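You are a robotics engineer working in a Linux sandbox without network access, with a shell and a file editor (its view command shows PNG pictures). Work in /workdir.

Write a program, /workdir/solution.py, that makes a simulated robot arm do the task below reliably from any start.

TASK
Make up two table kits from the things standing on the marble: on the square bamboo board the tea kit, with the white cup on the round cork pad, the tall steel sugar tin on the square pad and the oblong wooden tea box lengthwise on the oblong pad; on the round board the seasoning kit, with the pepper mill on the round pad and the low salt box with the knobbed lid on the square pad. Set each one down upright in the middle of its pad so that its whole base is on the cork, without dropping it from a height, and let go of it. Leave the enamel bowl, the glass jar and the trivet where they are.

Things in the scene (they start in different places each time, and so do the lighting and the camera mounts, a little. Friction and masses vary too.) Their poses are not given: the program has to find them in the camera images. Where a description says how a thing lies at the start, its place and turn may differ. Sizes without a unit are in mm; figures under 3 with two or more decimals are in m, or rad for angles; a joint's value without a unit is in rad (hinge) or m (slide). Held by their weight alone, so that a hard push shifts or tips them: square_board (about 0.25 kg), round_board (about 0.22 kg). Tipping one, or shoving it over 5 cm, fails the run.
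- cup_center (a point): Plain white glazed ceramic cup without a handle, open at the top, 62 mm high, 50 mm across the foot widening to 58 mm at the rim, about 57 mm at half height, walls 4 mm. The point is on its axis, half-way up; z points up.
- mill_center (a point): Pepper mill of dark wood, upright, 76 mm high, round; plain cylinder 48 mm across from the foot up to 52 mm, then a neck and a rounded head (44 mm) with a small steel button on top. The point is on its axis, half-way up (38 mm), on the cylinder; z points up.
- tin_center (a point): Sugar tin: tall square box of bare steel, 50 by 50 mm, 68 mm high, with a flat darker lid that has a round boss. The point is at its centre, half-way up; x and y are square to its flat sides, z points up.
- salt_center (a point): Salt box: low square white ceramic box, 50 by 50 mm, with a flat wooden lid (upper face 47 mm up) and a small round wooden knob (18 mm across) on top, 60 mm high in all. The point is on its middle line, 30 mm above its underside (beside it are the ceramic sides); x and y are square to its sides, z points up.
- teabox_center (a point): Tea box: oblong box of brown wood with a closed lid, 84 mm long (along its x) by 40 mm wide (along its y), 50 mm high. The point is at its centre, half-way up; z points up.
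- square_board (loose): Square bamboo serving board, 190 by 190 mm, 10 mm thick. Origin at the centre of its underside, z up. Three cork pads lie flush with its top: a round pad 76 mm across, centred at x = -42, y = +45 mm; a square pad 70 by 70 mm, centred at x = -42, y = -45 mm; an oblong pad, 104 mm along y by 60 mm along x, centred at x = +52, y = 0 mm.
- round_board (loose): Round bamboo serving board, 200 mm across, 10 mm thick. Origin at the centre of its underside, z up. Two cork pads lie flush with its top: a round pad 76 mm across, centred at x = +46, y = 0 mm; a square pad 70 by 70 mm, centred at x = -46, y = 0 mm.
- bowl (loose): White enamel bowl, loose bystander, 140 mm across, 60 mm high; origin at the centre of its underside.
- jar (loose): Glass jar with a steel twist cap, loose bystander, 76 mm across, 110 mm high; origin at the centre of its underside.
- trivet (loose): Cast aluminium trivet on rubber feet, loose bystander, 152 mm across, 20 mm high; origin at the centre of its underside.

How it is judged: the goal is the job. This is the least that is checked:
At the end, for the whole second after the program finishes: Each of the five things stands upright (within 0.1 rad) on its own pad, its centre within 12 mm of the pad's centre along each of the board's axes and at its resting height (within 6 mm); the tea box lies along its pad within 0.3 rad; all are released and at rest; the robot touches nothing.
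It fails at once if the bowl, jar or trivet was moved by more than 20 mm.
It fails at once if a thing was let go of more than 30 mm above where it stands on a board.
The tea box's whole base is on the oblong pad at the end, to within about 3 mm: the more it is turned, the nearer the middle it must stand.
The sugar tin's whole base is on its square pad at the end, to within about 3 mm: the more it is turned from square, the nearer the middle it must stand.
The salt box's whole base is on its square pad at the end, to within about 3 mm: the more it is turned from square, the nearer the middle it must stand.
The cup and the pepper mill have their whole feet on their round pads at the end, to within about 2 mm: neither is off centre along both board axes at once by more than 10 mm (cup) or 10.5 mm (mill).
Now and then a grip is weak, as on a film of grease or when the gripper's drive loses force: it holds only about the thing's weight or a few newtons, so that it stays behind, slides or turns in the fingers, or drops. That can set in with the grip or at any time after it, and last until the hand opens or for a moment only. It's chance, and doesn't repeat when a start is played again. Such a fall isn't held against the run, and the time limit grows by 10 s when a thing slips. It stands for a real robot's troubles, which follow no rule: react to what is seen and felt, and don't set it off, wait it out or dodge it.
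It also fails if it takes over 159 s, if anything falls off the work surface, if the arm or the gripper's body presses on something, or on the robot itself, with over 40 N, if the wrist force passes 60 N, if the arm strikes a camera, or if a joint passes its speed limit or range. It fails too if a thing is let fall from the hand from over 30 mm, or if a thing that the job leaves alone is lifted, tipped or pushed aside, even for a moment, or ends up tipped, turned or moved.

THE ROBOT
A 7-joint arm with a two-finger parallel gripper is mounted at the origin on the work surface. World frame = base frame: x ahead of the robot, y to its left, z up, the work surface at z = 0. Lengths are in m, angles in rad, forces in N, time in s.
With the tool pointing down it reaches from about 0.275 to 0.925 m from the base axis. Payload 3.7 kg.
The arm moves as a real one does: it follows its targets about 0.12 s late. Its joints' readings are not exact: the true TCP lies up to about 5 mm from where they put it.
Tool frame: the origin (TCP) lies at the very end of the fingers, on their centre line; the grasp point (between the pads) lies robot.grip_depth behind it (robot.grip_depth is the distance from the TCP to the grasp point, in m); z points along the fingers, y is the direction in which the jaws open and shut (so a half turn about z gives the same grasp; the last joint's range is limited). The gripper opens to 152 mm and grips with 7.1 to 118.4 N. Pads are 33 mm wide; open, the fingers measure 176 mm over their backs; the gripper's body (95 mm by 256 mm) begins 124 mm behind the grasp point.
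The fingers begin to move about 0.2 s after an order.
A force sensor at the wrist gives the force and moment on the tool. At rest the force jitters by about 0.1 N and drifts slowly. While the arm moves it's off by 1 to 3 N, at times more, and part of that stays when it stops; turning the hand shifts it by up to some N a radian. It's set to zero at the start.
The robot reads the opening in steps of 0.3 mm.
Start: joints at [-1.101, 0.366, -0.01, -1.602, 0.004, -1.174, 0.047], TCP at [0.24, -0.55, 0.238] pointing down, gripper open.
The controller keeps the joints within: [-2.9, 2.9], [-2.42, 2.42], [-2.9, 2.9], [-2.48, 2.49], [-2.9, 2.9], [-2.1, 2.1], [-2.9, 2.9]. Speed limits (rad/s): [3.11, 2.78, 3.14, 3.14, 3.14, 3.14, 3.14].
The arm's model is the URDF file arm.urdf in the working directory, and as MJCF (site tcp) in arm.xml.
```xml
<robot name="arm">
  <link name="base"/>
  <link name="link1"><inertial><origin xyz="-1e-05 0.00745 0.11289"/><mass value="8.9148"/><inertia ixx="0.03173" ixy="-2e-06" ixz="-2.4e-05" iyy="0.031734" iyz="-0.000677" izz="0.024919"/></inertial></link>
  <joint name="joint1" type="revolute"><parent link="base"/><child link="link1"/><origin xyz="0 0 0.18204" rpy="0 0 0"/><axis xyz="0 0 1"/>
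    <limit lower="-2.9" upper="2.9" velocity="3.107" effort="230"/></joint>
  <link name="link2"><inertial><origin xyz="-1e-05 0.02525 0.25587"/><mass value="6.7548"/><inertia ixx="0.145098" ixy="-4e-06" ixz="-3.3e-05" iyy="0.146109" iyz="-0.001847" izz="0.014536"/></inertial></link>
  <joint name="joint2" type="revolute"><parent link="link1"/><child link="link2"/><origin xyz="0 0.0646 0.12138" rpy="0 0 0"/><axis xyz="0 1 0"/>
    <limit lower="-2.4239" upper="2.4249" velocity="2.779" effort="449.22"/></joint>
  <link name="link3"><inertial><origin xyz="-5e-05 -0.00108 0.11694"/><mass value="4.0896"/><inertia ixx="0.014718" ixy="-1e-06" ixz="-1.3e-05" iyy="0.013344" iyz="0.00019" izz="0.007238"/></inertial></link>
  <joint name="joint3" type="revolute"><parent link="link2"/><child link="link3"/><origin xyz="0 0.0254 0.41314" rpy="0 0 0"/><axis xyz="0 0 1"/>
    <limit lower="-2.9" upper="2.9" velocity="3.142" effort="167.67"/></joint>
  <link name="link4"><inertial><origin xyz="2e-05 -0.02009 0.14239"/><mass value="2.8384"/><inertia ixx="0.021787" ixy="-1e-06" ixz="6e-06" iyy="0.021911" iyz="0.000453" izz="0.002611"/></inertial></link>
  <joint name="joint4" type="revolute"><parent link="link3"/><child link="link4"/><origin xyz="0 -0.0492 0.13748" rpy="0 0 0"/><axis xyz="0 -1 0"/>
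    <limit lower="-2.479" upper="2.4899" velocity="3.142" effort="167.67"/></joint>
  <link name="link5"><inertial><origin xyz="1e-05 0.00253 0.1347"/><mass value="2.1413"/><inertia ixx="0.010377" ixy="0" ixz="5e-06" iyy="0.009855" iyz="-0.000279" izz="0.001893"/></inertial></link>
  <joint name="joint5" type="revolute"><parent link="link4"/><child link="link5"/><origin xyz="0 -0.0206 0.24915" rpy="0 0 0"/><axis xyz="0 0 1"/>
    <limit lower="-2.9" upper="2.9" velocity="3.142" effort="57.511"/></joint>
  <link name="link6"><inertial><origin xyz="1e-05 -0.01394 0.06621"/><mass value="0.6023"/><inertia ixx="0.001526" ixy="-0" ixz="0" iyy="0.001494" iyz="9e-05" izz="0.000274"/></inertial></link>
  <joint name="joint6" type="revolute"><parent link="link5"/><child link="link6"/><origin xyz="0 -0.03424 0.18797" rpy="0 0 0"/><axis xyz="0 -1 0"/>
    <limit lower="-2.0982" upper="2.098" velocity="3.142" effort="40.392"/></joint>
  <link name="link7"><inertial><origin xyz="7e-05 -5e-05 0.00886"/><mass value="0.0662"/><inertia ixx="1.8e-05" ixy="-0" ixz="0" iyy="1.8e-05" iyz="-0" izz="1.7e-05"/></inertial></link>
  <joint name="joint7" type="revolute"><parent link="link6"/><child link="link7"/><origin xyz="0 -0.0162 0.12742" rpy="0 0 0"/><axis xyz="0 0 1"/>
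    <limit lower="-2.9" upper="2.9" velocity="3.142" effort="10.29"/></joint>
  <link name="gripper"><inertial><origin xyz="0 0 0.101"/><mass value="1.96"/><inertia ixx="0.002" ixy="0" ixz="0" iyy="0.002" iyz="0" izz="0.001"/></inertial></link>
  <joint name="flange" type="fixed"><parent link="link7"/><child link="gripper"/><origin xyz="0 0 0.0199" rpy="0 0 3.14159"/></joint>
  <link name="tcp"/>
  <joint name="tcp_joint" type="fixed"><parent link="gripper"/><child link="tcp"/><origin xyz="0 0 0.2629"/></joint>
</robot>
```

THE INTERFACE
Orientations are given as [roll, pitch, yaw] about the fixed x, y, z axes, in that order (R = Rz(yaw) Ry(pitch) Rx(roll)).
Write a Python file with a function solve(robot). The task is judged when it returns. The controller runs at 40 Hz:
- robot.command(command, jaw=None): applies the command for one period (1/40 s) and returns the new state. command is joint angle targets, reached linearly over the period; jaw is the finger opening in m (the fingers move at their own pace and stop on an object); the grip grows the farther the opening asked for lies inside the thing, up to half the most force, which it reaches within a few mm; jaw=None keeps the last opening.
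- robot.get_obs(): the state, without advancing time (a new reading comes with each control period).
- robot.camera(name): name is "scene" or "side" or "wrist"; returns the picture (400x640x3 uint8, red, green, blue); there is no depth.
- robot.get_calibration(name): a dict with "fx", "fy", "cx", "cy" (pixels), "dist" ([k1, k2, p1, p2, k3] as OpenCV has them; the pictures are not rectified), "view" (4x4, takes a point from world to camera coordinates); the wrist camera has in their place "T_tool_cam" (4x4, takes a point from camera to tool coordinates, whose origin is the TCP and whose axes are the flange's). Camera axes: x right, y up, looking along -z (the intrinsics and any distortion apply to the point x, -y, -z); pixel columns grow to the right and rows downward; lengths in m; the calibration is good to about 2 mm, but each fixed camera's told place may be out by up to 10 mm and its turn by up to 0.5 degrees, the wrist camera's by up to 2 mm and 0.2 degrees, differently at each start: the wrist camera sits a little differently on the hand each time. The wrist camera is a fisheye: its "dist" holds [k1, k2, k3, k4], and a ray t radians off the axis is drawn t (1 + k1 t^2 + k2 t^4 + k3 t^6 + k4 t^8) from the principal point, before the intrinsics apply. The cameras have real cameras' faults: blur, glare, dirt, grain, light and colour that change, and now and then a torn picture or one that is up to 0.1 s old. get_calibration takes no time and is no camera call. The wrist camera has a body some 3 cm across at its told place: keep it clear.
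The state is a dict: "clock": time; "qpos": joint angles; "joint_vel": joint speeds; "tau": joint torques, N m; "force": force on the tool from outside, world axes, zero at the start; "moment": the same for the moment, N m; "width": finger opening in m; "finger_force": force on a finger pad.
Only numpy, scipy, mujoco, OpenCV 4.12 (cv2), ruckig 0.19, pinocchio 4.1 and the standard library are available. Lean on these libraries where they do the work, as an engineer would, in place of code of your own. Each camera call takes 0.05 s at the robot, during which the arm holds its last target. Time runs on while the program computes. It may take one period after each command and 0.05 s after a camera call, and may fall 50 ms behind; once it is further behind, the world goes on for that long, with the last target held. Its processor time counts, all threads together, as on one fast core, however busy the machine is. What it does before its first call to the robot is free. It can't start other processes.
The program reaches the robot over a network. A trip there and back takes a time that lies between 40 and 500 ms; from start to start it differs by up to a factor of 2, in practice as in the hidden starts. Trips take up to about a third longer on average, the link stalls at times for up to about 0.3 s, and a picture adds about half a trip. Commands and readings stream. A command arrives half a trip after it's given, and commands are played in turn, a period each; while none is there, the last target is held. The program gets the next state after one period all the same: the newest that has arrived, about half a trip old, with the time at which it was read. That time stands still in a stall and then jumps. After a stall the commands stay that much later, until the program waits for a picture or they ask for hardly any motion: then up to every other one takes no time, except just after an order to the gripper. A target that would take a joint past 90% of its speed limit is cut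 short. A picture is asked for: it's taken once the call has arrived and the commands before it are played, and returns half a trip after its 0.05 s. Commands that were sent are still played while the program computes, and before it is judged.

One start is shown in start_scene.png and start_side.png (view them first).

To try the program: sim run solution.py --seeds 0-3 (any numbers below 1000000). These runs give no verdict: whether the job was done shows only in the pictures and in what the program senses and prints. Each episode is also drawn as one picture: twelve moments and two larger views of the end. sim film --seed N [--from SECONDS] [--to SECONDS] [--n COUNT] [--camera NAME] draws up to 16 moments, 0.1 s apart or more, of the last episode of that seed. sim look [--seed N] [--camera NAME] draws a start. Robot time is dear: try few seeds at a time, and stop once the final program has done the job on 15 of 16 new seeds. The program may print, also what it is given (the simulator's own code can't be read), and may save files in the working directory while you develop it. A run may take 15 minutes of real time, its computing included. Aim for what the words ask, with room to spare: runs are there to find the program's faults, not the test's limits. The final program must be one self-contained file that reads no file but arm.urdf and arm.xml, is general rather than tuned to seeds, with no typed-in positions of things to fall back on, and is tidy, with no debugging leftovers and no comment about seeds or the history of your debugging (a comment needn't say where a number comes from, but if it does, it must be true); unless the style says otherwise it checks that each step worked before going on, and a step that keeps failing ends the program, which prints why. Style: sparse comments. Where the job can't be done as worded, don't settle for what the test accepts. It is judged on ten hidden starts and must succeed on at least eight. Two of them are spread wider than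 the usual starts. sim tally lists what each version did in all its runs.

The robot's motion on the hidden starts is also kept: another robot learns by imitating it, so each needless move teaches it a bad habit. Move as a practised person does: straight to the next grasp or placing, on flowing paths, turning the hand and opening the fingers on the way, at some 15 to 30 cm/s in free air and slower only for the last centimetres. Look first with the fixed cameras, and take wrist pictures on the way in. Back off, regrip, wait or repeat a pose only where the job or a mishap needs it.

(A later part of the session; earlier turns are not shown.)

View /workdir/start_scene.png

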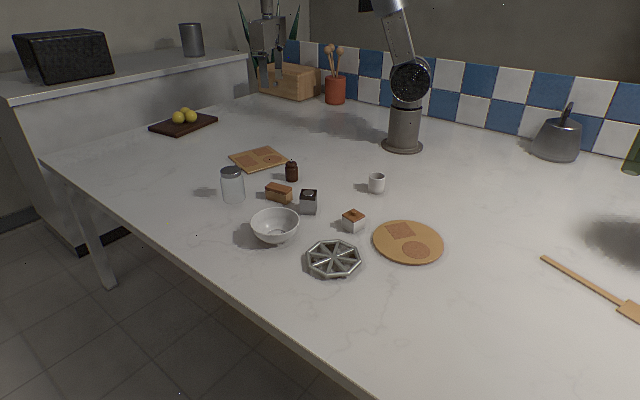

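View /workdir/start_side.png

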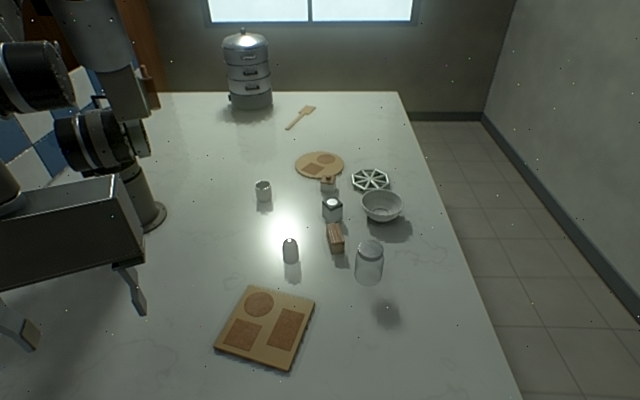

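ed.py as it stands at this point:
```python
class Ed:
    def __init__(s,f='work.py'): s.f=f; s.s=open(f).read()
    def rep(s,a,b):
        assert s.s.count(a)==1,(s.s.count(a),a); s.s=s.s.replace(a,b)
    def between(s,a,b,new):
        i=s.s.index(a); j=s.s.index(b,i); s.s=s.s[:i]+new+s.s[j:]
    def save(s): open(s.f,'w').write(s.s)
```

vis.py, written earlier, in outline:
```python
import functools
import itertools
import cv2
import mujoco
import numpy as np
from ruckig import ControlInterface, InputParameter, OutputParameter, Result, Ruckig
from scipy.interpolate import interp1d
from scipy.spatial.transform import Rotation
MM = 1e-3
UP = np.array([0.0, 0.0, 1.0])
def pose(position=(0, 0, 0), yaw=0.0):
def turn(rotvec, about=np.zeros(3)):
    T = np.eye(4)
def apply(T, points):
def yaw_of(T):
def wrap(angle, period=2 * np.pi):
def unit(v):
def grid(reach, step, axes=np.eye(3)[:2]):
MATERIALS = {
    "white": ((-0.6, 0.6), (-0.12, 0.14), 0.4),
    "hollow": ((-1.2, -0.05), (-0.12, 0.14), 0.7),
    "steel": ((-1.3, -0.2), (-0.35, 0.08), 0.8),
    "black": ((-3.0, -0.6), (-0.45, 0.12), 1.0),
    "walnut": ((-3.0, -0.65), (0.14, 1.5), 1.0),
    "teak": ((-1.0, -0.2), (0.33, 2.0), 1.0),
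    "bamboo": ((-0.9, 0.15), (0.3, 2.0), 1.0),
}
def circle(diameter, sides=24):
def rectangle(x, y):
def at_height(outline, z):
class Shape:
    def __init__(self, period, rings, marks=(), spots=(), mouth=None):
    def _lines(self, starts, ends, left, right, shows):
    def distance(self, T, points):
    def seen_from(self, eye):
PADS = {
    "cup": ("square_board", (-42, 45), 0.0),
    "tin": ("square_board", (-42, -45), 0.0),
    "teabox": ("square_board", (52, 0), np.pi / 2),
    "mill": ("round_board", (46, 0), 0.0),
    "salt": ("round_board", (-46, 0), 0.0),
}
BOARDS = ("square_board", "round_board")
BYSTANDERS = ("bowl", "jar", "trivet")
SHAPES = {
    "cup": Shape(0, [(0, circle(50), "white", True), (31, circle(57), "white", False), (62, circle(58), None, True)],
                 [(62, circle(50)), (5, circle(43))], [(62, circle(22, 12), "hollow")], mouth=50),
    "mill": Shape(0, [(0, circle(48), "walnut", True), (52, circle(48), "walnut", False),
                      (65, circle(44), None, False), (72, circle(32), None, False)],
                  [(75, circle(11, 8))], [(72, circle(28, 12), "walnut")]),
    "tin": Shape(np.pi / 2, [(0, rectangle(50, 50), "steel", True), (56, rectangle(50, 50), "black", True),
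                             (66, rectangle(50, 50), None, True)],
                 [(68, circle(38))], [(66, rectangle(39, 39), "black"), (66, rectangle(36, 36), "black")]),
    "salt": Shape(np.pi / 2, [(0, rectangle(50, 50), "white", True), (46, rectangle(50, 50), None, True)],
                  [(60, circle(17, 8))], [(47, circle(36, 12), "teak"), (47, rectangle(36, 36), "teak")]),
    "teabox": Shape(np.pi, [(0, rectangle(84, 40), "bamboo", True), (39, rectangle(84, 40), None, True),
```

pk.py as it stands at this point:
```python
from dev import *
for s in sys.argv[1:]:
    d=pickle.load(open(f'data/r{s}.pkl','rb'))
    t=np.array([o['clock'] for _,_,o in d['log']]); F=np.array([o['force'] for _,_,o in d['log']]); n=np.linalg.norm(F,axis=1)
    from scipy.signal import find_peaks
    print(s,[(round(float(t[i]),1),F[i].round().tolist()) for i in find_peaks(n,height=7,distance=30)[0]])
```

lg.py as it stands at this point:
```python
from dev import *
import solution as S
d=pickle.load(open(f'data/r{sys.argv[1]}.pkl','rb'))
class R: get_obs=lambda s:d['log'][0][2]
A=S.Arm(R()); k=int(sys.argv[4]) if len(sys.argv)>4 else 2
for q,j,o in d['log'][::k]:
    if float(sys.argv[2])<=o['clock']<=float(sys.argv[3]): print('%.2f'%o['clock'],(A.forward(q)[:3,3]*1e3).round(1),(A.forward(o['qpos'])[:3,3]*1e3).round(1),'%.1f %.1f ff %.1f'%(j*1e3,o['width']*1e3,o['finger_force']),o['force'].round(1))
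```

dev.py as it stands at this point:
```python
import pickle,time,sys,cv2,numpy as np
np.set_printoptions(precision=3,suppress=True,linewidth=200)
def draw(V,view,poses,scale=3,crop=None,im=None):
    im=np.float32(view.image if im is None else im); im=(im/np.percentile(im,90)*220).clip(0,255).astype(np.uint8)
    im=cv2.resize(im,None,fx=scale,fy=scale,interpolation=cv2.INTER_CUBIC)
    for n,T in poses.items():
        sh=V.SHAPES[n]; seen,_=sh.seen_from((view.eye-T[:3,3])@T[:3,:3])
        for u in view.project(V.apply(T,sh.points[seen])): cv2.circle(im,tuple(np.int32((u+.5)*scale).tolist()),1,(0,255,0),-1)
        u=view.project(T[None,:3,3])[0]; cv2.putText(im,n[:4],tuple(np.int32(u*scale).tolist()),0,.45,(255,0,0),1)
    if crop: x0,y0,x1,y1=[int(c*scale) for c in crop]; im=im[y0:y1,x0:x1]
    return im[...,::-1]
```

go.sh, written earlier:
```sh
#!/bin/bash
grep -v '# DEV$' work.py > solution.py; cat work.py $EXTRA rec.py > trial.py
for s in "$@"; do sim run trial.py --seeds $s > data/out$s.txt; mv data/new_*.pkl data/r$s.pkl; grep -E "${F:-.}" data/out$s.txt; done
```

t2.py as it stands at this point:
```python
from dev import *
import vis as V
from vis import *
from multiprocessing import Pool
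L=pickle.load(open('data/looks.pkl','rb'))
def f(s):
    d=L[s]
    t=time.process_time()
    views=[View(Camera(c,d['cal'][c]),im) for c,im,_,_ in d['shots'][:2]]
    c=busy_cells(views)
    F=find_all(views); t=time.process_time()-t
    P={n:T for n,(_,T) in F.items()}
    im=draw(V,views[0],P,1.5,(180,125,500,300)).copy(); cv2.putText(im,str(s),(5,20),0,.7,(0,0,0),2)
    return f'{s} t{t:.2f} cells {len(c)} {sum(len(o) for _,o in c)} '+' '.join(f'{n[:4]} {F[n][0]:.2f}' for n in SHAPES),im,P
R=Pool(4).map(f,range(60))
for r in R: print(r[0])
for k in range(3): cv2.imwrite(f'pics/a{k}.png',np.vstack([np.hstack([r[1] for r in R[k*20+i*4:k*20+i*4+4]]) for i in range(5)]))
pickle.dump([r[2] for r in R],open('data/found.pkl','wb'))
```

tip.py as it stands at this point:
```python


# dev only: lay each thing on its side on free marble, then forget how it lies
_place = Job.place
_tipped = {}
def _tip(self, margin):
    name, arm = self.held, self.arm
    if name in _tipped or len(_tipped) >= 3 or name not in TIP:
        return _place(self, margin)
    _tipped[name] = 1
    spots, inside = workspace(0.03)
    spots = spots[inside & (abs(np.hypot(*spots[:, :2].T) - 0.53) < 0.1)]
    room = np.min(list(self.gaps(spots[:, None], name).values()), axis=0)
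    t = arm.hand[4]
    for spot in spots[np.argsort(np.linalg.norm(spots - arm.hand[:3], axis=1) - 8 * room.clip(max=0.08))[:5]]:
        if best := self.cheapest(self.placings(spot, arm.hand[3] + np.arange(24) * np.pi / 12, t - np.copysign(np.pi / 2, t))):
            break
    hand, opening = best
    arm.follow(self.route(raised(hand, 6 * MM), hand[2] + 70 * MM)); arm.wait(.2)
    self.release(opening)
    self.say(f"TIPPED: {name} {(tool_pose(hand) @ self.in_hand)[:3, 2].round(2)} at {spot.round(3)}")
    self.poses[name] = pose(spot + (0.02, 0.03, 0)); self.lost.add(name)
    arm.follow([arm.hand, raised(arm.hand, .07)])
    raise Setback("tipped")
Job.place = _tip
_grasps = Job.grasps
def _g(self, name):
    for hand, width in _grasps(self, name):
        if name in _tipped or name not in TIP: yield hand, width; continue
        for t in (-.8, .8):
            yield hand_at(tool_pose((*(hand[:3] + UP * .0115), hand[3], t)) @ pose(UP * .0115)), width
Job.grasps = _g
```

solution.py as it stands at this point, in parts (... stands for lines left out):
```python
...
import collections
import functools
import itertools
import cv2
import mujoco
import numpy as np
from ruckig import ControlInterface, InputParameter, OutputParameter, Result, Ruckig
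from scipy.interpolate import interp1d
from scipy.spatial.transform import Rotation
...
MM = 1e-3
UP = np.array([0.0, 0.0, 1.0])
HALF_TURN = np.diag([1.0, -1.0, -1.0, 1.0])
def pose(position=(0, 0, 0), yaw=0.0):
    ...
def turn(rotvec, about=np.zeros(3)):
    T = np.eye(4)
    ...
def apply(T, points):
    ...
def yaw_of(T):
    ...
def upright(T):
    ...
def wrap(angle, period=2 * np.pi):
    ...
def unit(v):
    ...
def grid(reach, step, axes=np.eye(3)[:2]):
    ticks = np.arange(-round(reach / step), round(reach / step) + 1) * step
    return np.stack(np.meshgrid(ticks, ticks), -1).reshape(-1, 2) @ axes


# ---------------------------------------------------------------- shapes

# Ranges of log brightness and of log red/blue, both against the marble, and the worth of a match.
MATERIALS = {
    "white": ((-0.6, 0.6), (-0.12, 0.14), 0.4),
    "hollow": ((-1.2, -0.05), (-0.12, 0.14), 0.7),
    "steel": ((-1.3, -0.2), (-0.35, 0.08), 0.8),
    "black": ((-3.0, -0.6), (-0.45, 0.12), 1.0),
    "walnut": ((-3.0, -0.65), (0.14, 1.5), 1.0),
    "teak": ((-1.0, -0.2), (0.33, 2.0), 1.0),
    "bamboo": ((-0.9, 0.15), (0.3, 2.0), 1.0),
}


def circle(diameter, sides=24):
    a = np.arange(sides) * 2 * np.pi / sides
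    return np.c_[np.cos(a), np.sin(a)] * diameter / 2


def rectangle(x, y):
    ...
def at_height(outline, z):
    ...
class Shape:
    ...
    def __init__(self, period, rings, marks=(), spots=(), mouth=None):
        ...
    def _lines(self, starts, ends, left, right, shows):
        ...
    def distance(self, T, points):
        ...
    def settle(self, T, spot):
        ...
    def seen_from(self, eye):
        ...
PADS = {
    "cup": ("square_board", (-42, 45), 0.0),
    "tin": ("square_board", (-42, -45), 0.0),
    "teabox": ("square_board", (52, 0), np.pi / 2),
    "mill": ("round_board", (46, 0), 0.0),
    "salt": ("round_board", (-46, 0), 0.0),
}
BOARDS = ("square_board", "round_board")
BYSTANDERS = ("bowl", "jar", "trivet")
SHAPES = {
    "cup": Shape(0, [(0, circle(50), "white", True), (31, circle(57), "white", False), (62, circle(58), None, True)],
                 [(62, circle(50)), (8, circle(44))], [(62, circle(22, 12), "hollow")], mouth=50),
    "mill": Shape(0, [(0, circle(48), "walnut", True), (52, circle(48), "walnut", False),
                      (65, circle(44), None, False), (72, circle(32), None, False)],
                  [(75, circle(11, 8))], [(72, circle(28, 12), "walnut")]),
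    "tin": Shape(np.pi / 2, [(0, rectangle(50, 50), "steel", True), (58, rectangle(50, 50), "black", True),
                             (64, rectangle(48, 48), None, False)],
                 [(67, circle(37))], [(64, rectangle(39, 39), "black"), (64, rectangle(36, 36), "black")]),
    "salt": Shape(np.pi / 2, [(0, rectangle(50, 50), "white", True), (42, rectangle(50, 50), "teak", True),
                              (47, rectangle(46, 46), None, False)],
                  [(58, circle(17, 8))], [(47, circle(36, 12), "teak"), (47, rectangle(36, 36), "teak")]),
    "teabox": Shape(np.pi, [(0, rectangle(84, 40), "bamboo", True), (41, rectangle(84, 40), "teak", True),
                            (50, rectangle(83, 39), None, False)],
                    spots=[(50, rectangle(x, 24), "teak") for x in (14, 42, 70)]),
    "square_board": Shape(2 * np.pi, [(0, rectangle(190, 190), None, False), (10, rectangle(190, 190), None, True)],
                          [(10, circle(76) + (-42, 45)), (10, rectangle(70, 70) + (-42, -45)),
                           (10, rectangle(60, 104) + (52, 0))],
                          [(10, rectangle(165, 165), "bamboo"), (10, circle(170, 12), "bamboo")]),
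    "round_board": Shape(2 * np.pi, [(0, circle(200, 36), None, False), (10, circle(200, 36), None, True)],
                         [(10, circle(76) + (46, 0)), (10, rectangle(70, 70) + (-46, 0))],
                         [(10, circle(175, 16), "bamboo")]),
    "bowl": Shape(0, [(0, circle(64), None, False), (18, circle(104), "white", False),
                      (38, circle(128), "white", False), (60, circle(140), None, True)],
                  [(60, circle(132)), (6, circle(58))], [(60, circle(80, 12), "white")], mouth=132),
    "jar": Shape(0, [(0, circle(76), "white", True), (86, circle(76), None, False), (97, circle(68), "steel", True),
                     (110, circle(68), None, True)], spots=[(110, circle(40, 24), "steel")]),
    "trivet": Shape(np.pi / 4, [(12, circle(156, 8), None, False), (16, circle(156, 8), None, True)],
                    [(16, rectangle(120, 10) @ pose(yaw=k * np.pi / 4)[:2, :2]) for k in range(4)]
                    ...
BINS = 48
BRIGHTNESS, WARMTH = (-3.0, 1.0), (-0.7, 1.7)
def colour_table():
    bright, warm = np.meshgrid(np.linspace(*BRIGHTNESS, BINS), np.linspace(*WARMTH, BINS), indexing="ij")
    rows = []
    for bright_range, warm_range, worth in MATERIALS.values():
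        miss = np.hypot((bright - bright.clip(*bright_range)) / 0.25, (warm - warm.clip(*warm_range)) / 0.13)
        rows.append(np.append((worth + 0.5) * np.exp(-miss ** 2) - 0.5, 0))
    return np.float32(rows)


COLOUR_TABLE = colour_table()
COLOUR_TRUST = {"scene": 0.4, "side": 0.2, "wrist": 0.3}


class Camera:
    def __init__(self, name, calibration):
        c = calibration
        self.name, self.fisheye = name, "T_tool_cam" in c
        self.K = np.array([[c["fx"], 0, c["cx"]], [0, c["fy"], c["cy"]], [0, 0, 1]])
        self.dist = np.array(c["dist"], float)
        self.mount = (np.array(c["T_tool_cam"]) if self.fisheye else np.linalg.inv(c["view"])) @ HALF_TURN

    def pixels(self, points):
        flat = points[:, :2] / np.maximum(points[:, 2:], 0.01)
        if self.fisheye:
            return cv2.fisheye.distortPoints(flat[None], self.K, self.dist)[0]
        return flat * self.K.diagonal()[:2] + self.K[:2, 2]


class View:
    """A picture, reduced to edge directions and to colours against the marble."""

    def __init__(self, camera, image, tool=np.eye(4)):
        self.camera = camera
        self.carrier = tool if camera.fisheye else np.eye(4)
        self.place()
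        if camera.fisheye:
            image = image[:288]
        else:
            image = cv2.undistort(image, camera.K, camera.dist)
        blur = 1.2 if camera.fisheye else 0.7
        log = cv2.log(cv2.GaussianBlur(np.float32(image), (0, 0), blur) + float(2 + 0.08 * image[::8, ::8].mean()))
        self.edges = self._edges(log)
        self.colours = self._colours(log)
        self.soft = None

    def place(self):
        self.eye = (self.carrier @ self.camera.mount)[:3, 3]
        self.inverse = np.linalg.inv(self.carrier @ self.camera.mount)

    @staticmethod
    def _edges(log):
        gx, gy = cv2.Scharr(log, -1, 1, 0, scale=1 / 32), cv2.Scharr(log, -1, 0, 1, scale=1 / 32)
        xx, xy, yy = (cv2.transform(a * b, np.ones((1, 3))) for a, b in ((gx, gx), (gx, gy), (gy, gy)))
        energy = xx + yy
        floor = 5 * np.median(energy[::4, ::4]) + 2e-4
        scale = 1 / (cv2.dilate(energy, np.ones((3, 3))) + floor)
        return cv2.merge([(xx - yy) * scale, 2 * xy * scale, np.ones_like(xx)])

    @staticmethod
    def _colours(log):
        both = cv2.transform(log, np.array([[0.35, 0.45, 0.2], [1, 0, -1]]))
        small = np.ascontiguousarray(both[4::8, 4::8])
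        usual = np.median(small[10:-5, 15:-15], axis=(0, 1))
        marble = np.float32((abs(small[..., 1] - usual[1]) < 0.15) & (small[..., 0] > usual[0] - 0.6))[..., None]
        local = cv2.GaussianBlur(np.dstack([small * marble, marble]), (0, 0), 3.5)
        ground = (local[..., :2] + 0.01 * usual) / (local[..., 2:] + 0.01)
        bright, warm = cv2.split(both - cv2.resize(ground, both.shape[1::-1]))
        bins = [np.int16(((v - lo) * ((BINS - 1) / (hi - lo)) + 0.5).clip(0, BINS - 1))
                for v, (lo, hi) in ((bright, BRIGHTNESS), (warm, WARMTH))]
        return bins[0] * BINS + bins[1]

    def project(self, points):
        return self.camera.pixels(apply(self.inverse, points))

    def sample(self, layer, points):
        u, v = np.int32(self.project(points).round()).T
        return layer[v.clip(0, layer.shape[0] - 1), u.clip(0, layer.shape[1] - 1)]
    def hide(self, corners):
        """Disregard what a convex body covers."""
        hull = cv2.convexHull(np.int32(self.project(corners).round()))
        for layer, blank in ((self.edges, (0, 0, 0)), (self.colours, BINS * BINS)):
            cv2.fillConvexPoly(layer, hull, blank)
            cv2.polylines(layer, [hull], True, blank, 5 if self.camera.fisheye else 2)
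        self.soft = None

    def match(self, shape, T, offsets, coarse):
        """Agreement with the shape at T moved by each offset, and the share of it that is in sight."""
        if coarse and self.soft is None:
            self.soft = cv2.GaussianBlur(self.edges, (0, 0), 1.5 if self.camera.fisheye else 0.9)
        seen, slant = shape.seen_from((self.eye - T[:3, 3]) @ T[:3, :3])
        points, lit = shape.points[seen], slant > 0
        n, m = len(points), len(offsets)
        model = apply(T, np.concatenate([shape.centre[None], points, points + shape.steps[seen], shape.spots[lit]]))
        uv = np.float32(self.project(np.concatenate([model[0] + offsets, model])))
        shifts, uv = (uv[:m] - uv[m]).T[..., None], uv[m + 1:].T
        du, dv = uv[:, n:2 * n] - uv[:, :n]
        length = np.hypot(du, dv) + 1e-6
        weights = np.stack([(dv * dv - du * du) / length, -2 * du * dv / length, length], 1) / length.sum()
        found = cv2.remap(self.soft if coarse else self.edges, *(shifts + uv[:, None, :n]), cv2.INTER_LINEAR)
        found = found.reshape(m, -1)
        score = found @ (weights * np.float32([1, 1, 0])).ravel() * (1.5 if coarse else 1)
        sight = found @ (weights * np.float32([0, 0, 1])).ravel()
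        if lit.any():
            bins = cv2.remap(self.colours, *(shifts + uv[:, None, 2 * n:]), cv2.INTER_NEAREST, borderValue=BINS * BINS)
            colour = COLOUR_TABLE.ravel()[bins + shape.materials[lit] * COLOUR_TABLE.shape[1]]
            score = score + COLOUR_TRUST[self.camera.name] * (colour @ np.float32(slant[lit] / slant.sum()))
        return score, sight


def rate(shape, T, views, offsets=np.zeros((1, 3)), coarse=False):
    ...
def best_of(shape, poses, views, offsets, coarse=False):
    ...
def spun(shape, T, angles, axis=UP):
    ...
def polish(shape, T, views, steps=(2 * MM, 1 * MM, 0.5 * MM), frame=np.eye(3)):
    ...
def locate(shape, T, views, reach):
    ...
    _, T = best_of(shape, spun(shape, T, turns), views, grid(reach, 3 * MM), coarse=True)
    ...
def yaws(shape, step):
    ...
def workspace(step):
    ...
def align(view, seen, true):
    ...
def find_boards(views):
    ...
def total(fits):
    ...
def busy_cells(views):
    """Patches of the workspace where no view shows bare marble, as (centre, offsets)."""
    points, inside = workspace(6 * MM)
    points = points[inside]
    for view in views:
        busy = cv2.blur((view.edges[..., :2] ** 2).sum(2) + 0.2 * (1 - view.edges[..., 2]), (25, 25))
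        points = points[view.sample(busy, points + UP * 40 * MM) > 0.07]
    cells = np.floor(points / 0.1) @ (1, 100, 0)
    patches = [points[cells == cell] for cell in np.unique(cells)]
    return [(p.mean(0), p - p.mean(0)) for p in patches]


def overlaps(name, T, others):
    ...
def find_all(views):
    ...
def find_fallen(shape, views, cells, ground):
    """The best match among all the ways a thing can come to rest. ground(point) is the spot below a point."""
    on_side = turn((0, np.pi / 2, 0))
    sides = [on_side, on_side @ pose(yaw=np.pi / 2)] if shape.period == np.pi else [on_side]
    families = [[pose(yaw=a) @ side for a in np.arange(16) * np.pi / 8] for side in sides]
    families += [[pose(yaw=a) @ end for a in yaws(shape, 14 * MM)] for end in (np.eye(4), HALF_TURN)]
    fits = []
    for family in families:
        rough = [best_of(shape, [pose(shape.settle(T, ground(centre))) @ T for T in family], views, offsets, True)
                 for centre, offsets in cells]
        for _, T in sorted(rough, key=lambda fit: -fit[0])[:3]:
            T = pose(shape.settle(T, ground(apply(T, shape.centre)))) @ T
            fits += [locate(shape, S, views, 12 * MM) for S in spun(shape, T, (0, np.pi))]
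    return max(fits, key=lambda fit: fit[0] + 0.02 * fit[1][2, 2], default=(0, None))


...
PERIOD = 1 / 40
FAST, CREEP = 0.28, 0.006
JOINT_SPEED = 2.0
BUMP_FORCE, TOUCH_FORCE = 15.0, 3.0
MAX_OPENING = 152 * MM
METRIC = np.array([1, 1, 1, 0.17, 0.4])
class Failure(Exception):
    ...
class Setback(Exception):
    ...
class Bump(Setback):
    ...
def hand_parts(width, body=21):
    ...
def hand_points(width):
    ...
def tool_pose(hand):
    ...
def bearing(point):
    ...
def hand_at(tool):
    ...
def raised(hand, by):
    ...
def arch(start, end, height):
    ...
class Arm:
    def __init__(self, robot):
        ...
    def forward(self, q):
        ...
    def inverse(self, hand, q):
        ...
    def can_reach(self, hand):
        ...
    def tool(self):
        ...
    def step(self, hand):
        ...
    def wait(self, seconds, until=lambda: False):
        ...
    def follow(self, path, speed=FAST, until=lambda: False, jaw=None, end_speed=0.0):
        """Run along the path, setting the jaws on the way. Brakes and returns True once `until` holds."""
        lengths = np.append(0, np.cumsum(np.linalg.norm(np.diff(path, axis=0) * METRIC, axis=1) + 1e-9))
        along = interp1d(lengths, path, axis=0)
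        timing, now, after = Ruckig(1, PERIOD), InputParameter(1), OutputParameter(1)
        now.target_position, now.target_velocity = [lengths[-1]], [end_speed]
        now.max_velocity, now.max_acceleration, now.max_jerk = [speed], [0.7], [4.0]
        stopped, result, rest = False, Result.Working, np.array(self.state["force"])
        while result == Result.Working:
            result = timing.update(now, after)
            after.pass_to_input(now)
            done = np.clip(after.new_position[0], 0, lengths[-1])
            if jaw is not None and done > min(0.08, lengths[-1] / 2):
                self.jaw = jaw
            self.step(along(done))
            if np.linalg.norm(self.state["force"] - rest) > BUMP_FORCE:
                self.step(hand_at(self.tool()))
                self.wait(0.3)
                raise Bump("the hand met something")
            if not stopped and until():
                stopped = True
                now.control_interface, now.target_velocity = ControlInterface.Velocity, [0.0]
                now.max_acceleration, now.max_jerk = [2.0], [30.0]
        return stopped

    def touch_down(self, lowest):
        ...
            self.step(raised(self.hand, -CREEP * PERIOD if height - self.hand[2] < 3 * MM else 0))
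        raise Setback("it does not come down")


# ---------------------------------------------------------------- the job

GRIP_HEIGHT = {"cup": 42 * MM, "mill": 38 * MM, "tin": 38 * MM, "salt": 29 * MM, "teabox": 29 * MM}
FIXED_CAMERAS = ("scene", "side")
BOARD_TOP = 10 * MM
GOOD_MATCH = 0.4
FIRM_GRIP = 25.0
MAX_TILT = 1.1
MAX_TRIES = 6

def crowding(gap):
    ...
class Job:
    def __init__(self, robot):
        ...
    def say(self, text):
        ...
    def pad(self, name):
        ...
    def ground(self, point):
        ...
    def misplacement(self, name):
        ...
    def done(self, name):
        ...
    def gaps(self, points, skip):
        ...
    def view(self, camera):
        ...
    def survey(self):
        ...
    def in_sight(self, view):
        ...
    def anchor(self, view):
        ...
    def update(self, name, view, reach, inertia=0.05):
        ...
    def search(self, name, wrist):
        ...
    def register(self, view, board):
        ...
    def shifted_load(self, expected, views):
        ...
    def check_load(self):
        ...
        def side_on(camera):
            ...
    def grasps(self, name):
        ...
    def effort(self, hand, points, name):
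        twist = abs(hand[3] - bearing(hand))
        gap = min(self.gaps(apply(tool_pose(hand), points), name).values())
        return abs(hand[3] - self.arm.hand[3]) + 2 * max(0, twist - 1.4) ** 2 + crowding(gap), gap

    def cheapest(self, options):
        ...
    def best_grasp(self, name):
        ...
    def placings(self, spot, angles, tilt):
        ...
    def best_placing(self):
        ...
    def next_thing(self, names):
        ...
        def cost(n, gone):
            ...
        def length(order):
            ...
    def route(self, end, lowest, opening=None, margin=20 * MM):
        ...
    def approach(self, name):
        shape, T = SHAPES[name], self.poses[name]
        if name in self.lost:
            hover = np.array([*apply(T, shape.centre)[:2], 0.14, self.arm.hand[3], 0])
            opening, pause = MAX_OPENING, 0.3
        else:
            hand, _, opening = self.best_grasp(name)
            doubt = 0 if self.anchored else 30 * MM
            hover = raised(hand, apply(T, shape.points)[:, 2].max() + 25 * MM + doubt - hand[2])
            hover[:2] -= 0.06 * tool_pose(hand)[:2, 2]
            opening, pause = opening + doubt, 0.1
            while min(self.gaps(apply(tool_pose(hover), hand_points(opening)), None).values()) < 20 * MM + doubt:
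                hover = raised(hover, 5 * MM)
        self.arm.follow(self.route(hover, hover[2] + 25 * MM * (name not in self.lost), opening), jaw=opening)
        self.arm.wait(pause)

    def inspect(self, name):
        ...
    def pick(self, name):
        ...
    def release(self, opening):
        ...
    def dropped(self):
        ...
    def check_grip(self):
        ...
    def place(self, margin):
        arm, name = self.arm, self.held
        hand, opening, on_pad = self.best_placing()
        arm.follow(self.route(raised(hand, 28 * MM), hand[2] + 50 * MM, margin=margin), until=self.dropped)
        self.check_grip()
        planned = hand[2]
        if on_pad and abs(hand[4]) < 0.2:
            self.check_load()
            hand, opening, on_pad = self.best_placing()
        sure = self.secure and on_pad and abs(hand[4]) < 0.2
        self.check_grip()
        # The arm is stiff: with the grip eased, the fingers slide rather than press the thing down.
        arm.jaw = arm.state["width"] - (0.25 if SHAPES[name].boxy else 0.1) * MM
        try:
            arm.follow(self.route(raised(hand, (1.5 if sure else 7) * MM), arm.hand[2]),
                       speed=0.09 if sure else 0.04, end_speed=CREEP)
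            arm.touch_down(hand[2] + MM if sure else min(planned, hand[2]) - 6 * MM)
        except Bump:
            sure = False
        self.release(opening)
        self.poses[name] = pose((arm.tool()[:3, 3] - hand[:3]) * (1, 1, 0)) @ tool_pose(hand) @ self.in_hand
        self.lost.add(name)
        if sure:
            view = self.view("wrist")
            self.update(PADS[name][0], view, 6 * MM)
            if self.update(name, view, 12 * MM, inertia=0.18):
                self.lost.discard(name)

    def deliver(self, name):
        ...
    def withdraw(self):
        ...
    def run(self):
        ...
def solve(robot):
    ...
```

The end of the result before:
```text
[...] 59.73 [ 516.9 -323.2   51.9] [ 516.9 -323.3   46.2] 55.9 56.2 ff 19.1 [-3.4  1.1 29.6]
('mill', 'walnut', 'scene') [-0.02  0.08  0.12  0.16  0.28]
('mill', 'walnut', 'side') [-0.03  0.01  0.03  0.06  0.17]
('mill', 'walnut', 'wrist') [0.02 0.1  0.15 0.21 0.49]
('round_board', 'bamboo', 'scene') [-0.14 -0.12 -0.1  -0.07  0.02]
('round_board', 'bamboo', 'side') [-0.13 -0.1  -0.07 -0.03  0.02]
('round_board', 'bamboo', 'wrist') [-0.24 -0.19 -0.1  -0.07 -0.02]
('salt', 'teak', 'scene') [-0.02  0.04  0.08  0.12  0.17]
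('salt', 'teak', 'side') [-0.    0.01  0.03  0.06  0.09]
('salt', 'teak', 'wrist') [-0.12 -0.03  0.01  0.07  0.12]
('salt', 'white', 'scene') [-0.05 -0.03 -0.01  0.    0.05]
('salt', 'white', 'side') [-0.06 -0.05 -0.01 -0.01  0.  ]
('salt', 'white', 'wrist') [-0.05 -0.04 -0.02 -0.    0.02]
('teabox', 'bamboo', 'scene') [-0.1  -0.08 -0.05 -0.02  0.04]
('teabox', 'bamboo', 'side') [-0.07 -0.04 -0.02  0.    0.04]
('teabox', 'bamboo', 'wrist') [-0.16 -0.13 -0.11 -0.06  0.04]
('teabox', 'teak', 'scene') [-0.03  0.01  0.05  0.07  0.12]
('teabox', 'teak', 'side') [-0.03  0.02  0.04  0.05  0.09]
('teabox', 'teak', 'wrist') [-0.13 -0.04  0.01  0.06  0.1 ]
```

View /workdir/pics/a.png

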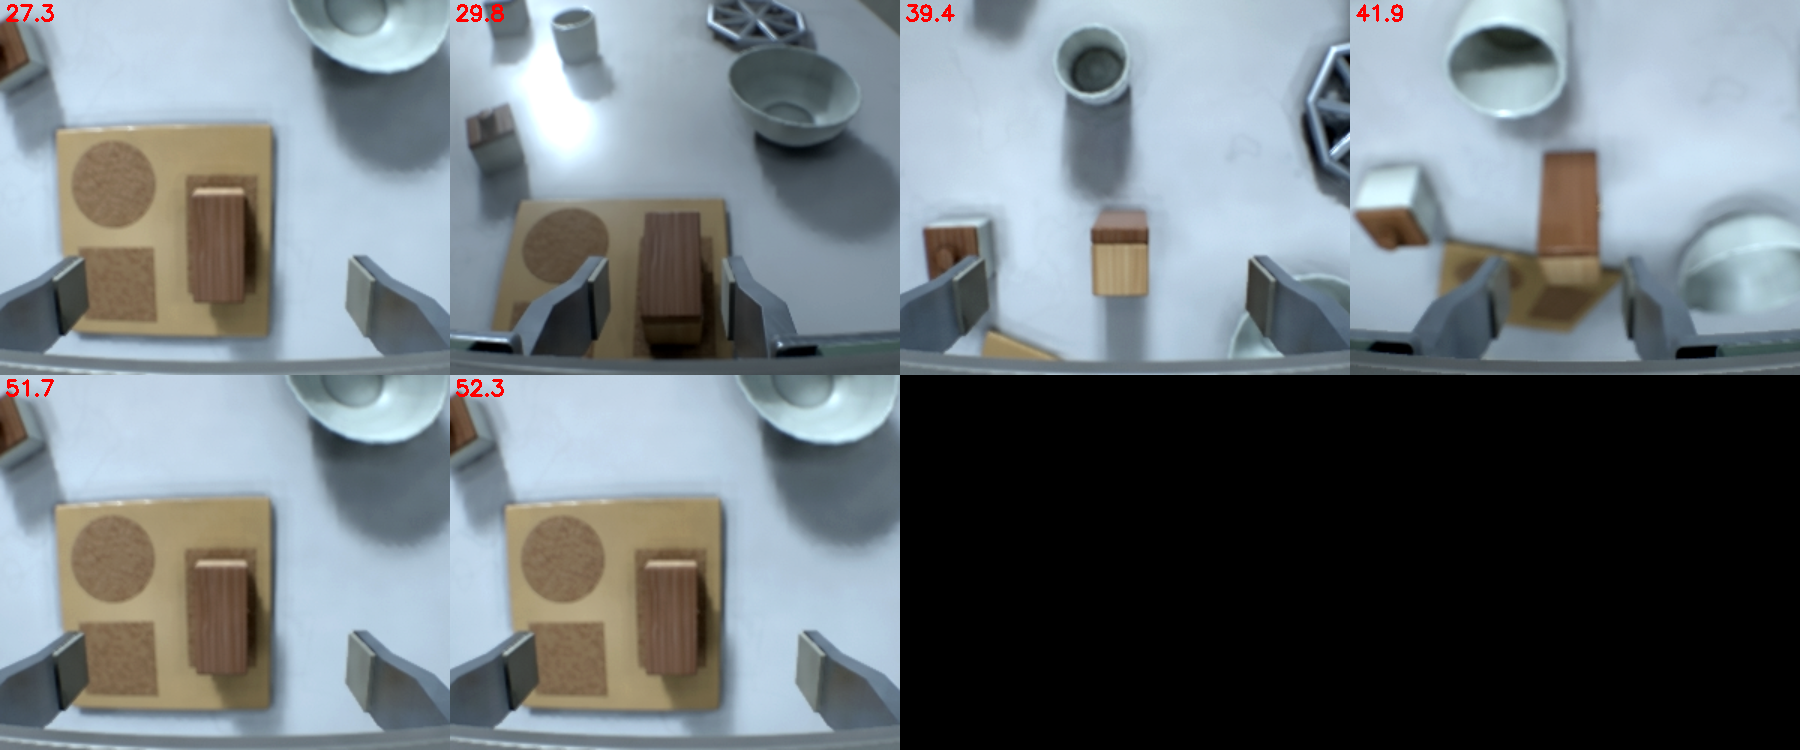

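```bash
cd /workdir; python3 - <<'E' || exit
from ed import Ed
e=Ed()
e.between("# Ranges of log brightness","def circle(",'''# Ranges of brightness, warmth and redness, all as logs against the marble; then the worth of a match.
MATERIALS = {
    "white": ((-0.6, 0.6), (-0.12, 0.14), (-1, 1), 0.4),
    "hollow": ((-1.2, -0.05), (-0.12, 0.14), (-1, 1), 0.7),
    "steel": ((-1.3, -0.2), (-0.35, 0.08), (-1, 1), 0.8),
    "black": ((-3.0, -0.6), (-0.45, 0.12), (-1, 1), 1.0),
    "walnut": ((-3.0, -0.65), (0.14, 1.5), (0, 1), 1.0),
    "teak": ((-1.0, -0.2), (0.33, 2.0), (-0.02, 1), 1.0),
    "bamboo": ((-0.9, 0.15), (0.3, 2.0), (-1, -0.01), 1.0),
}


''')
e.between("BINS = 48","COLOUR_TABLE = ",'''COLOUR_AXES = (np.linspace(-3.0, 1.0, 48), np.linspace(-0.7, 1.7, 48), np.linspace(-0.15, 0.125, 12))


def colour_table():
    """How well each colour suits each material; the last entry is for hidden pixels."""
    colours, rows = np.meshgrid(*COLOUR_AXES, indexing="ij"), []
    for *ranges, worth in MATERIALS.values():
        miss = sum(((c - c.clip(*r)) / slack) ** 2 for c, r, slack in zip(colours, ranges, (0.25, 0.13, 0.1)))
        rows.append(np.append((worth + 0.5) * np.exp(-miss) - 0.5, 0))
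    return np.float32(rows)


''')
e.rep("COLOUR_TRUST = {","HIDDEN = COLOUR_TABLE.shape[1] - 1\nCOLOUR_TRUST = {")
e.s=e.s.replace("BINS * BINS","HIDDEN")
e.between("        both = cv2.transform","    def project(",'''        colours = cv2.transform(log, np.array([[0.35, 0.45, 0.2], [1, 0, -1], [1, -2, 1]]))
        small = np.ascontiguousarray(colours[4::8, 4::8])
        usual = np.median(small[10:-5, 15:-15], axis=(0, 1))
        marble = np.float32((abs(small[..., 1] - usual[1]) < 0.15) & (small[..., 0] > usual[0] - 0.6))[..., None]
        local = cv2.GaussianBlur(np.dstack([small * marble, marble]), (0, 0), 3.5)
        colours -= cv2.resize((local[..., :3] + 0.01 * usual) / (local[..., 3:] + 0.01), colours.shape[1::-1])
        index = 0
        for values, axis in zip(cv2.split(colours), COLOUR_AXES):
            steps = (values - float(axis[0])) / float(axis[1] - axis[0])
            index = index * len(axis) + np.int16(steps.clip(0, len(axis) - 1) + 0.5)
        return index

''')
e.rep("usual = np.median(small[10:-5, 15:-15], axis=(0, 1))","usual = np.median(small[rows, 10:-10], axis=(0, 1))")
e.rep("def _colours(log):",'def _colours(log, rows):\n        """Index into the colour table. rows: where, at an eighth of the size, most is marble."""')
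e.rep("self._colours(log)","self._colours(log, slice(0, 26) if camera.fisheye else slice(14, 42))")
e.rep('''            if np.linalg.norm(self.state["force"] - rest) > BUMP_FORCE:''','''            if np.linalg.norm(self.state["force"]) > rest + BUMP_FORCE:''')
e.rep('''np.array(self.state["force"])''','''np.linalg.norm(self.state["force"])''')
e.rep("fit[0] + 0.02 * fit[1][2, 2], default","fit[0] - 0.03 * (1 - fit[1][2, 2]) ** 2, default")
e.rep('''        twist = abs(hand[3] - bearing(hand))
''','''        swing, twist = abs(hand[3] - self.arm.hand[3]), abs(hand[3] - bearing(hand))
''')
e.rep("return abs(hand[3] - self.arm.hand[3]) + 2","return swing + 0.4 * (swing > 0.2) + 2")
e.rep('(0.25 if SHAPES[name].boxy else 0.1) * MM','LIGHT_SQUEEZE[name]')
e.rep('FIXED_CAMERAS = (','LIGHT_SQUEEZE = {"cup": -0.05 * MM, "mill": 0.1 * MM, "tin": 0.3 * MM, "salt": 0.3 * MM, "teabox": 0.3 * MM}\nFIXED_CAMERAS = (')
e.rep("opening, pause = MAX_OPENING, 0.3","opening, pause = 110 * MM, 0.3")
e.rep('''        sure = self.secure and on_pad and abs(hand[4]) < 0.2
''','''        plain = on_pad and abs(hand[4]) < 0.05
        sure = plain and self.secure
''')
e.rep("            sure = False\n","            plain = False\n")
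e.rep("        if sure:\n","        if plain and abs(arm.tool()[2, 3] - hand[2]) < 3 * MM:\n")
e.save()
E
sed -i 's/^import vis as V/import work as V/; s/^from vis import/from work import/; s/(180,125,500,300))/(180,125,500,300),d["shots"][0][1])/; s/^for r in R: print.*/old=pickle.load(open("data\/found.pkl","rb"))\nfor r,o in zip(R,old):\n    bad=[n for n in o if np.linalg.norm(o[n][:2,3]-r[2][n][:2,3])>.012 or (SHAPES[n].period and n!="trivet" and abs(wrap(yaw_of(o[n])-yaw_of(r[2][n]),SHAPES[n].period))>.25)]\n    if bad or min(map(float,r[0].split()[6::2]))<.38: print(r[0],bad)\nprint([r[0].split()[1] for r in R[:8]])/; /^pickle.dump/d' t2.py; OPENBLAS_NUM_THREADS=1 python3 t2.py
sed 's/self.placings(spot, arm.hand\[3\] + np.arange(24) \* np.pi \/ 12/self.placings(spot, bearing(spot) + np.pi * (t < 0) + np.array([-.3, .3])/' tip.py > tip2.py
export F='seed|peaks|:|hold|contact|search|Error|line'; EXTRA="tip2.py tipb.py" ./go.sh 8;  python3 pk.py 8
```

```text
1 t1.66 cells 52 7848 cup 0.36 mill 0.48 tin 0.50 salt 0.53 teab 0.55 squa 0.61 roun 0.55 bowl 0.46 jar 0.50 triv 0.41 []
27 t1.59 cells 56 7725 cup 0.52 mill 0.70 tin 0.71 salt 0.58 teab 0.66 squa 0.84 roun 0.85 bowl 0.59 jar 0.71 triv 0.48 ['trivet']
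50 t1.56 cells 59 7742 cup 0.55 mill 0.33 tin 0.69 salt 0.50 teab 0.70 squa 0.81 roun 0.89 bowl 0.60 jar 0.65 triv 0.50 []
51 t1.28 cells 42 6072 cup 0.51 mill 0.72 tin 0.66 salt 0.40 teab 0.54 squa 0.75 roun 0.82 bowl 0.53 jar 0.35 triv 0.47 ['jar']
['t1.51', 't1.66', 't1.70', 't1.38', 't1.58', 't1.47', 't1.71', 't1.40']
seed 8: stopped at 14.20 s: the program stopped with an error, or used up its computing time (14.2 s, 1.58 s of it while the program computed)
  peaks (forces smoothed over 0.04 s; joint_speed as a share of its limit): {'wrist_N': 4.48, 'joint_speed': 0.24}
  printed:
    Traceback (most recent call last):
      File "/workdir/trial.py", line 1121, in solve
        try: _solve(r)
      File "/workdir/trial.py", line 1072, in solve
      File "/workdir/trial.py", line 1064, in run
      File "/workdir/trial.py", line 1045, in deliver
      File "/workdir/trial.py", line 1092, in _tip
    TypeError: cannot unpack non-iterable NoneType object
      8.3 s     hold mill 0.73 0.77 [ 1.  -2.2  6.8] 0.05 w 0.0472 ff 59 [0.81 0.84 0.68 0.72]
      9.4 s     contact True 1.0 [ 0.497 -0.403  0.036 -1.159 -0.   ] ff 22
      9.8 s  mill: on its pad, off by 1.4, -2.4 mm and 0.00 rad
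seed 8 drawn, picture: /workdir/pics/film_22_8.png
8 []
```

```bash
cd /workdir; python3 - <<'E' || exit
from ed import Ed
e=Ed()
e.rep("        points = points[view.sample(busy, points + UP * 40 * MM) > 0.07]","        points = points[np.maximum(*(view.sample(busy, points + UP * z) for z in (0.035, 0.09))) > 0.06]")
e.save()
E
OPENBLAS_NUM_THREADS=1 python3 t2.py
cat > tipc.py <<'E'
TIP=("salt","teabox")
_pk2=Job.pick; _n=collections.Counter()
def _g2(self,name):
    for h,w in _g(self,name):
        if name!="salt" or _n[name]!=1 or abs(h[4])<.1: yield h,w
def _p2(self,name): _pk2(self,name); _n[name]+=1
Job.grasps=_g2; Job.pick=_p2
E
cat > drop.py <<'E'


# dev only: let each thing slide out once, part-way through its carry
_step = Arm.step; _init = Job.__init__; _c = collections.Counter()
def _i(self, robot): _init(self, robot); self.arm.job = self
def _s(self, hand):
    n = self.job.held; _c[n] += 1; jaw = self.jaw
    if n in DROP and DROP[n] <= _c[n] < DROP[n] + 12: self.jaw = self.job.grip_width + .0015
    _step(self, hand); self.jaw = jaw
Job.__init__ = _i; Arm.step = _s
DROP = {"cup": 30, "mill": 28, "tin": 40, "salt": 22, "teabox": 45}
E
export F='seed|peaks|:|hold|contact|search|Error|line'; EXTRA="tip.py tipc.py" ./go.sh 8;  python3 pk.py 8; EXTRA=drop.py ./go.sh 9; python3 pk.py 9
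```

```text
1 t1.81 cells 57 9765 cup 0.36 mill 0.48 tin 0.50 salt 0.53 teab 0.55 squa 0.61 roun 0.55 bowl 0.46 jar 0.50 triv 0.41 []
27 t1.88 cells 70 9978 cup 0.52 mill 0.70 tin 0.71 salt 0.58 teab 0.66 squa 0.84 roun 0.85 bowl 0.59 jar 0.71 triv 0.49 ['trivet']
50 t1.94 cells 66 9793 cup 0.55 mill 0.33 tin 0.69 salt 0.50 teab 0.70 squa 0.81 roun 0.89 bowl 0.60 jar 0.65 triv 0.50 []
['t1.68', 't1.81', 't1.67', 't1.63', 't1.82', 't1.57', 't1.78', 't1.76']
seed 8: ran (60.03 s, 3.8 s of it while the program computed)
  peaks (forces smoothed over 0.04 s; joint_speed as a share of its limit): {'wrist_N': 13.0, 'joint_speed': 0.43}
  printed:
      8.7 s     hold mill 0.74 0.78 [ 1.  -2.2  6.8] 0.05 w 0.0472 ff 59 [0.81 0.84 0.7  0.74]
      9.8 s     contact True 1.0 [ 0.497 -0.402  0.036 -1.159 -0.   ] ff 22
     10.3 s  mill: on its pad, off by 1.4, -2.1 mm and 0.00 rad
     18.2 s  TIPPED: salt [0.24 0.97 0.  ] at [ 0.6  -0.12  0.  ]
     19.1 s  salt: tipped
     21.6 s     search salt [0.61, 0.61] [ 0.598 -0.148  0.025] [0.29 0.96 0.  ] [ 0.  0. -1.]
     27.9 s     contact False -0.0 [ 0.6   -0.12   0.013 -2.139 -0.   ] ff 23
     30.0 s     search salt [0.62, 0.62] [ 0.584 -0.144  0.025] [0.55 0.84 0.  ] [ 0.  0. -1.]
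     39.2 s     contact False 2.6 [ 0.413 -0.361  0.03  -1.95   0.771] ff 23
     42.2 s     search salt [0.65] [ 0.413 -0.364  0.01 ] [0. 0. 1.] [-0.36 -0.93  0.  ]
     42.5 s  salt: on its pad, off by 0.6, 4.4 mm and -0.01 rad
     48.9 s     hold cup 0.60 0.59 [-1.4  1.7 -2.4] 0.04 w 0.0570 ff 59 [0.82 0.81 0.36 0.35]
     49.7 s     contact True 0.8 [ 0.348  0.418  0.04  -0.903 -0.   ] ff 18
     50.2 s  cup: on its pad, off by 0.1, -0.0 mm and 0.00 rad
     55.2 s     hold tin 0.80 0.81 [0.6 0.2 3.7] 0.03 w 0.0497 ff 59 [0.85 0.84 0.76 0.79]
     56.1 s     contact True 1.0 [ 0.376  0.33   0.036  0.295 -0.   ] ff 23
     56.5 s  tin: on its pad, off by 1.1, 0.0 mm and -0.01 rad
     58.7 s  stopping: the arm cannot follow its path
seed 8 drawn, picture: /workdir/pics/film_23_8.png
8 [(27.9, [-1.0, 2.0, 13.0]), (39.3, [-3.0, -1.0, 8.0])]
seed 9: stopped at 7.69 s: the force at the wrist passed 60 N (7.69 s, 1.72 s of it while the program computed)
  peaks (forces smoothed over 0.04 s; joint_speed as a share of its limit): {'wrist_N': 68.53, 'joint_speed': 0.21}
  printed:
seed 9 drawn, picture: /workdir/pics/film_24_9.png
9 [(7.6, [-8.0, -3.0, 9.0])]
```

```bash
cd /workdir; tail -12 data/out9.txt; python3 lg.py 9 5.9 7.8 2; tail -6 data/out8.txt; python3 - <<'E'
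from dev import *
d=pickle.load(open('data/r8.pkl','rb'))
for q,_,_ in d['log'][-90::12]+d['log'][-1:]: print(q)
E
```

```text
seed 9: stopped at 7.69 s: the force at the wrist passed 60 N (7.69 s, 1.72 s of it while the program computed)
  peaks (forces smoothed over 0.04 s; joint_speed as a share of its limit): {'wrist_N': 68.53, 'joint_speed': 0.21}
  printed:
      0.2 s     route 0.147 0.238 short 0.000
      4.8 s     square_board 0.88 0.88 [1.1 0. ]
      4.8 s     tin 1.09 1.09 [0.  1.1]
      4.8 s     pick tin [ 0.459 -0.076  0.026 -1.217 -0.   ] open 0.074 gap 0.049
      4.8 s     route 0.122 0.122 short 0.000
      6.2 s     route 0.086 0.086 short 0.000
seed 9 drawn, picture: /workdir/pics/film_24_9.png
1 run
5.95 [459.  -75.9  26.5] [458.9 -75.8  26. ] 40.0 74.0 ff 0.0 [-0.1 -0.  -0.2]
6.00 [459.  -75.9  26.5] [459.1 -75.9  26. ] 40.0 74.0 ff 0.0 [-0.1 -0.1 -0.1]
6.04 [459.  -75.9  26.5] [459.  -75.8  26. ] 40.0 74.0 ff 0.0 [-0. -0. -0.]
6.10 [459.  -75.9  26.5] [459.  -75.9  26. ] 40.0 70.3 ff 0.0 [-0.2 -0.1 -0.3]
6.15 [459.  -75.9  26.5] [459. -76.  26.] 40.0 61.7 ff 0.0 [-0.2 -0.1 -0.2]
6.19 [459.  -75.9  26.5] [459. -76.  26.] 40.0 53.2 ff 0.0 [-0.2  0.  -0.3]
6.25 [459.  -75.9  26.5] [459. -76.  26.] 40.0 49.7 ff 59.1 [-0.2  0.2  0.7]
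6.30 [459.  -75.9  26.8] [459. -76.  26.] 40.0 49.7 ff 59.1 [-0.1  0.1  0.7]
6.35 [459.  -75.9  27.8] [459.  -76.1  26. ] 40.0 49.7 ff 59.1 [-0.1  0.   1. ]
6.39 [459.  -75.9  30.1] [459. -76.  26.] 40.0 49.7 ff 59.1 [-0.1  0.1  1.1]
6.44 [459.  -75.9  34. ] [459. -76.  26.] 40.0 49.7 ff 59.1 [-0.1 -0.1  1.2]
6.50 [459.  -76.   39.7] [459. -76.  26.] 40.0 49.7 ff 59.1 [ 0.1 -0.   0.8]
6.55 [459.  -76.1  47.1] [458.8 -76.   26.6] 40.0 49.7 ff 59.1 [ 2.4  0.1 -3. ]
6.60 [459.2 -76.8  56.3] [456.6 -75.8  28.7] 40.0 49.7 ff 59.1 [ 0.8 -0.1 -4. ]
6.65 [459.6 -79.1  66.9] [453.1 -75.4  32.7] 40.0 49.7 ff 59.1 [-1.5  0.8 -4.5]
6.69 [461.  -86.1  76.9] [451.3 -75.1  37.9] 40.0 49.7 ff 59.1 [-1.6  0.5 -4.5]
6.74 [463.4 -98.1  82.2] [451.1 -75.4  46.1] 40.0 49.7 ff 59.1 [-0.9  0.6 -4. ]
6.80 [ 466.1 -111.5   84.4] [452.3 -77.4  57.8] 40.0 49.7 ff 59.1 [-0.9  2.5 -2.9]
6.84 [ 468.8 -125.2   85.4] [454.  -81.2  66.3] 40.0 49.7 ff 59.1 [-1.1  3.7 -0.8]
6.90 [ 471.5 -138.9   85.8] [457.9 -91.1  76.2] 40.0 49.7 ff 59.1 [0.2 2.8 0.9]
6.94 [ 474.2 -152.6   85.9] [ 460.9 -100.7   80.7] 40.0 49.7 ff 59.1 [0.  0.6 1. ]
7.00 [ 476.9 -166.3   86. ] [ 465.  -116.    85.2] 40.0 49.7 ff 59.1 [-0.8  0.5 -0.2]
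7.05 [ 479.6 -180.    86. ] [ 468.2 -129.9   87.6] 40.0 49.7 ff 59.1 [ 0.2  0.4 -1.1]
7.10 [ 482.4 -193.8   86. ] [ 471.1 -143.9   88.7] 40.0 49.7 ff 59.1 [ 0.1 -0.6 -2.2]
7.15 [ 485.1 -207.5   85.9] [ 473.7 -157.7   88.9] 40.0 49.7 ff 59.1 [ 0.5 -1.1 -2.1]
7.19 [ 487.8 -221.2   85.8] [ 475.7 -169.2   88.8] 40.0 49.7 ff 59.1 [ 0.4 -1.  -2.8]
7.25 [ 490.5 -234.6   85.6] [ 478.7 -185.3   88.6] 51.5 49.7 ff 59.1 [-0.4 -0.4 -3. ]
7.30 [ 493.  -247.2   85.2] [ 481.3 -199.    88.5] 51.5 49.7 ff 59.1 [-0.2 -0.7 -2.2]
7.35 [ 495.2 -258.5   84.3] [ 484.  -212.7   88.4] 51.5 49.7 ff 59.1 [ 0.1 -0.6 -1.6]
7.40 [ 497.1 -268.    82.6] [ 486.7 -226.2   88.2] 51.5 49.7 ff 59.1 [ 0.1 -1.1 -1.4]
7.45 [ 498.5 -275.    79. ] [ 489.4 -239.2   87.9] 51.5 49.7 ff 59.1 [-0.1 -1.1 -0.8]
7.50 [ 499.  -277.8   73.5] [ 491.8 -251.2   87.2] 51.5 50.7 ff 0.0 [-0.4 -2.   0. ]
7.55 [ 499.1 -278.3   68.9] [ 494.1 -261.7   85.8] 40.0 51.2 ff 0.0 [-0.5 -1.5  1. ]
7.60 [ 499.1 -278.3   66. ] [ 495.6 -269.9   83. ] 40.0 51.5 ff 1.7 [-8.  -2.9  8.5]
7.64 [ 499.1 -278.3   64.5] [ 495.4 -273.8   79.2] 40.0 51.5 ff 0.0 [-0.7 -1.4  1. ]
     56.5 s     tin 0.92 0.92 [-0.4  0.3]
     56.5 s  tin: on its pad, off by 1.1, 0.0 mm and -0.01 rad
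     56.5 s     route 0.105 0.105 short 0.000
     58.7 s  stopping: the arm cannot follow its path
seed 8 drawn, picture: /workdir/pics/film_23_8.png
1 run
[ 0.789  0.454 -0.01  -2.052  0.007 -0.636  0.479]
[ 0.789  0.442 -0.01  -2.047  0.007 -0.653  0.479]
[ 0.755  0.376 -0.01  -1.975  0.021 -0.814  0.439]
[ 0.602  0.466 -0.01  -1.81   0.063 -1.02   0.274]
[ 0.478  0.589 -0.01  -1.625  0.068 -1.221  0.167]
[ 0.378  0.729 -0.01  -1.411  0.055 -1.435  0.094]
[ 0.297  0.889 -0.01  -1.157  0.032 -1.667  0.038]
[ 0.228  1.08  -0.01  -0.835  0.002 -1.935 -0.011]
[ 0.205  1.172 -0.01  -0.675 -0.013 -2.057 -0.031]
```

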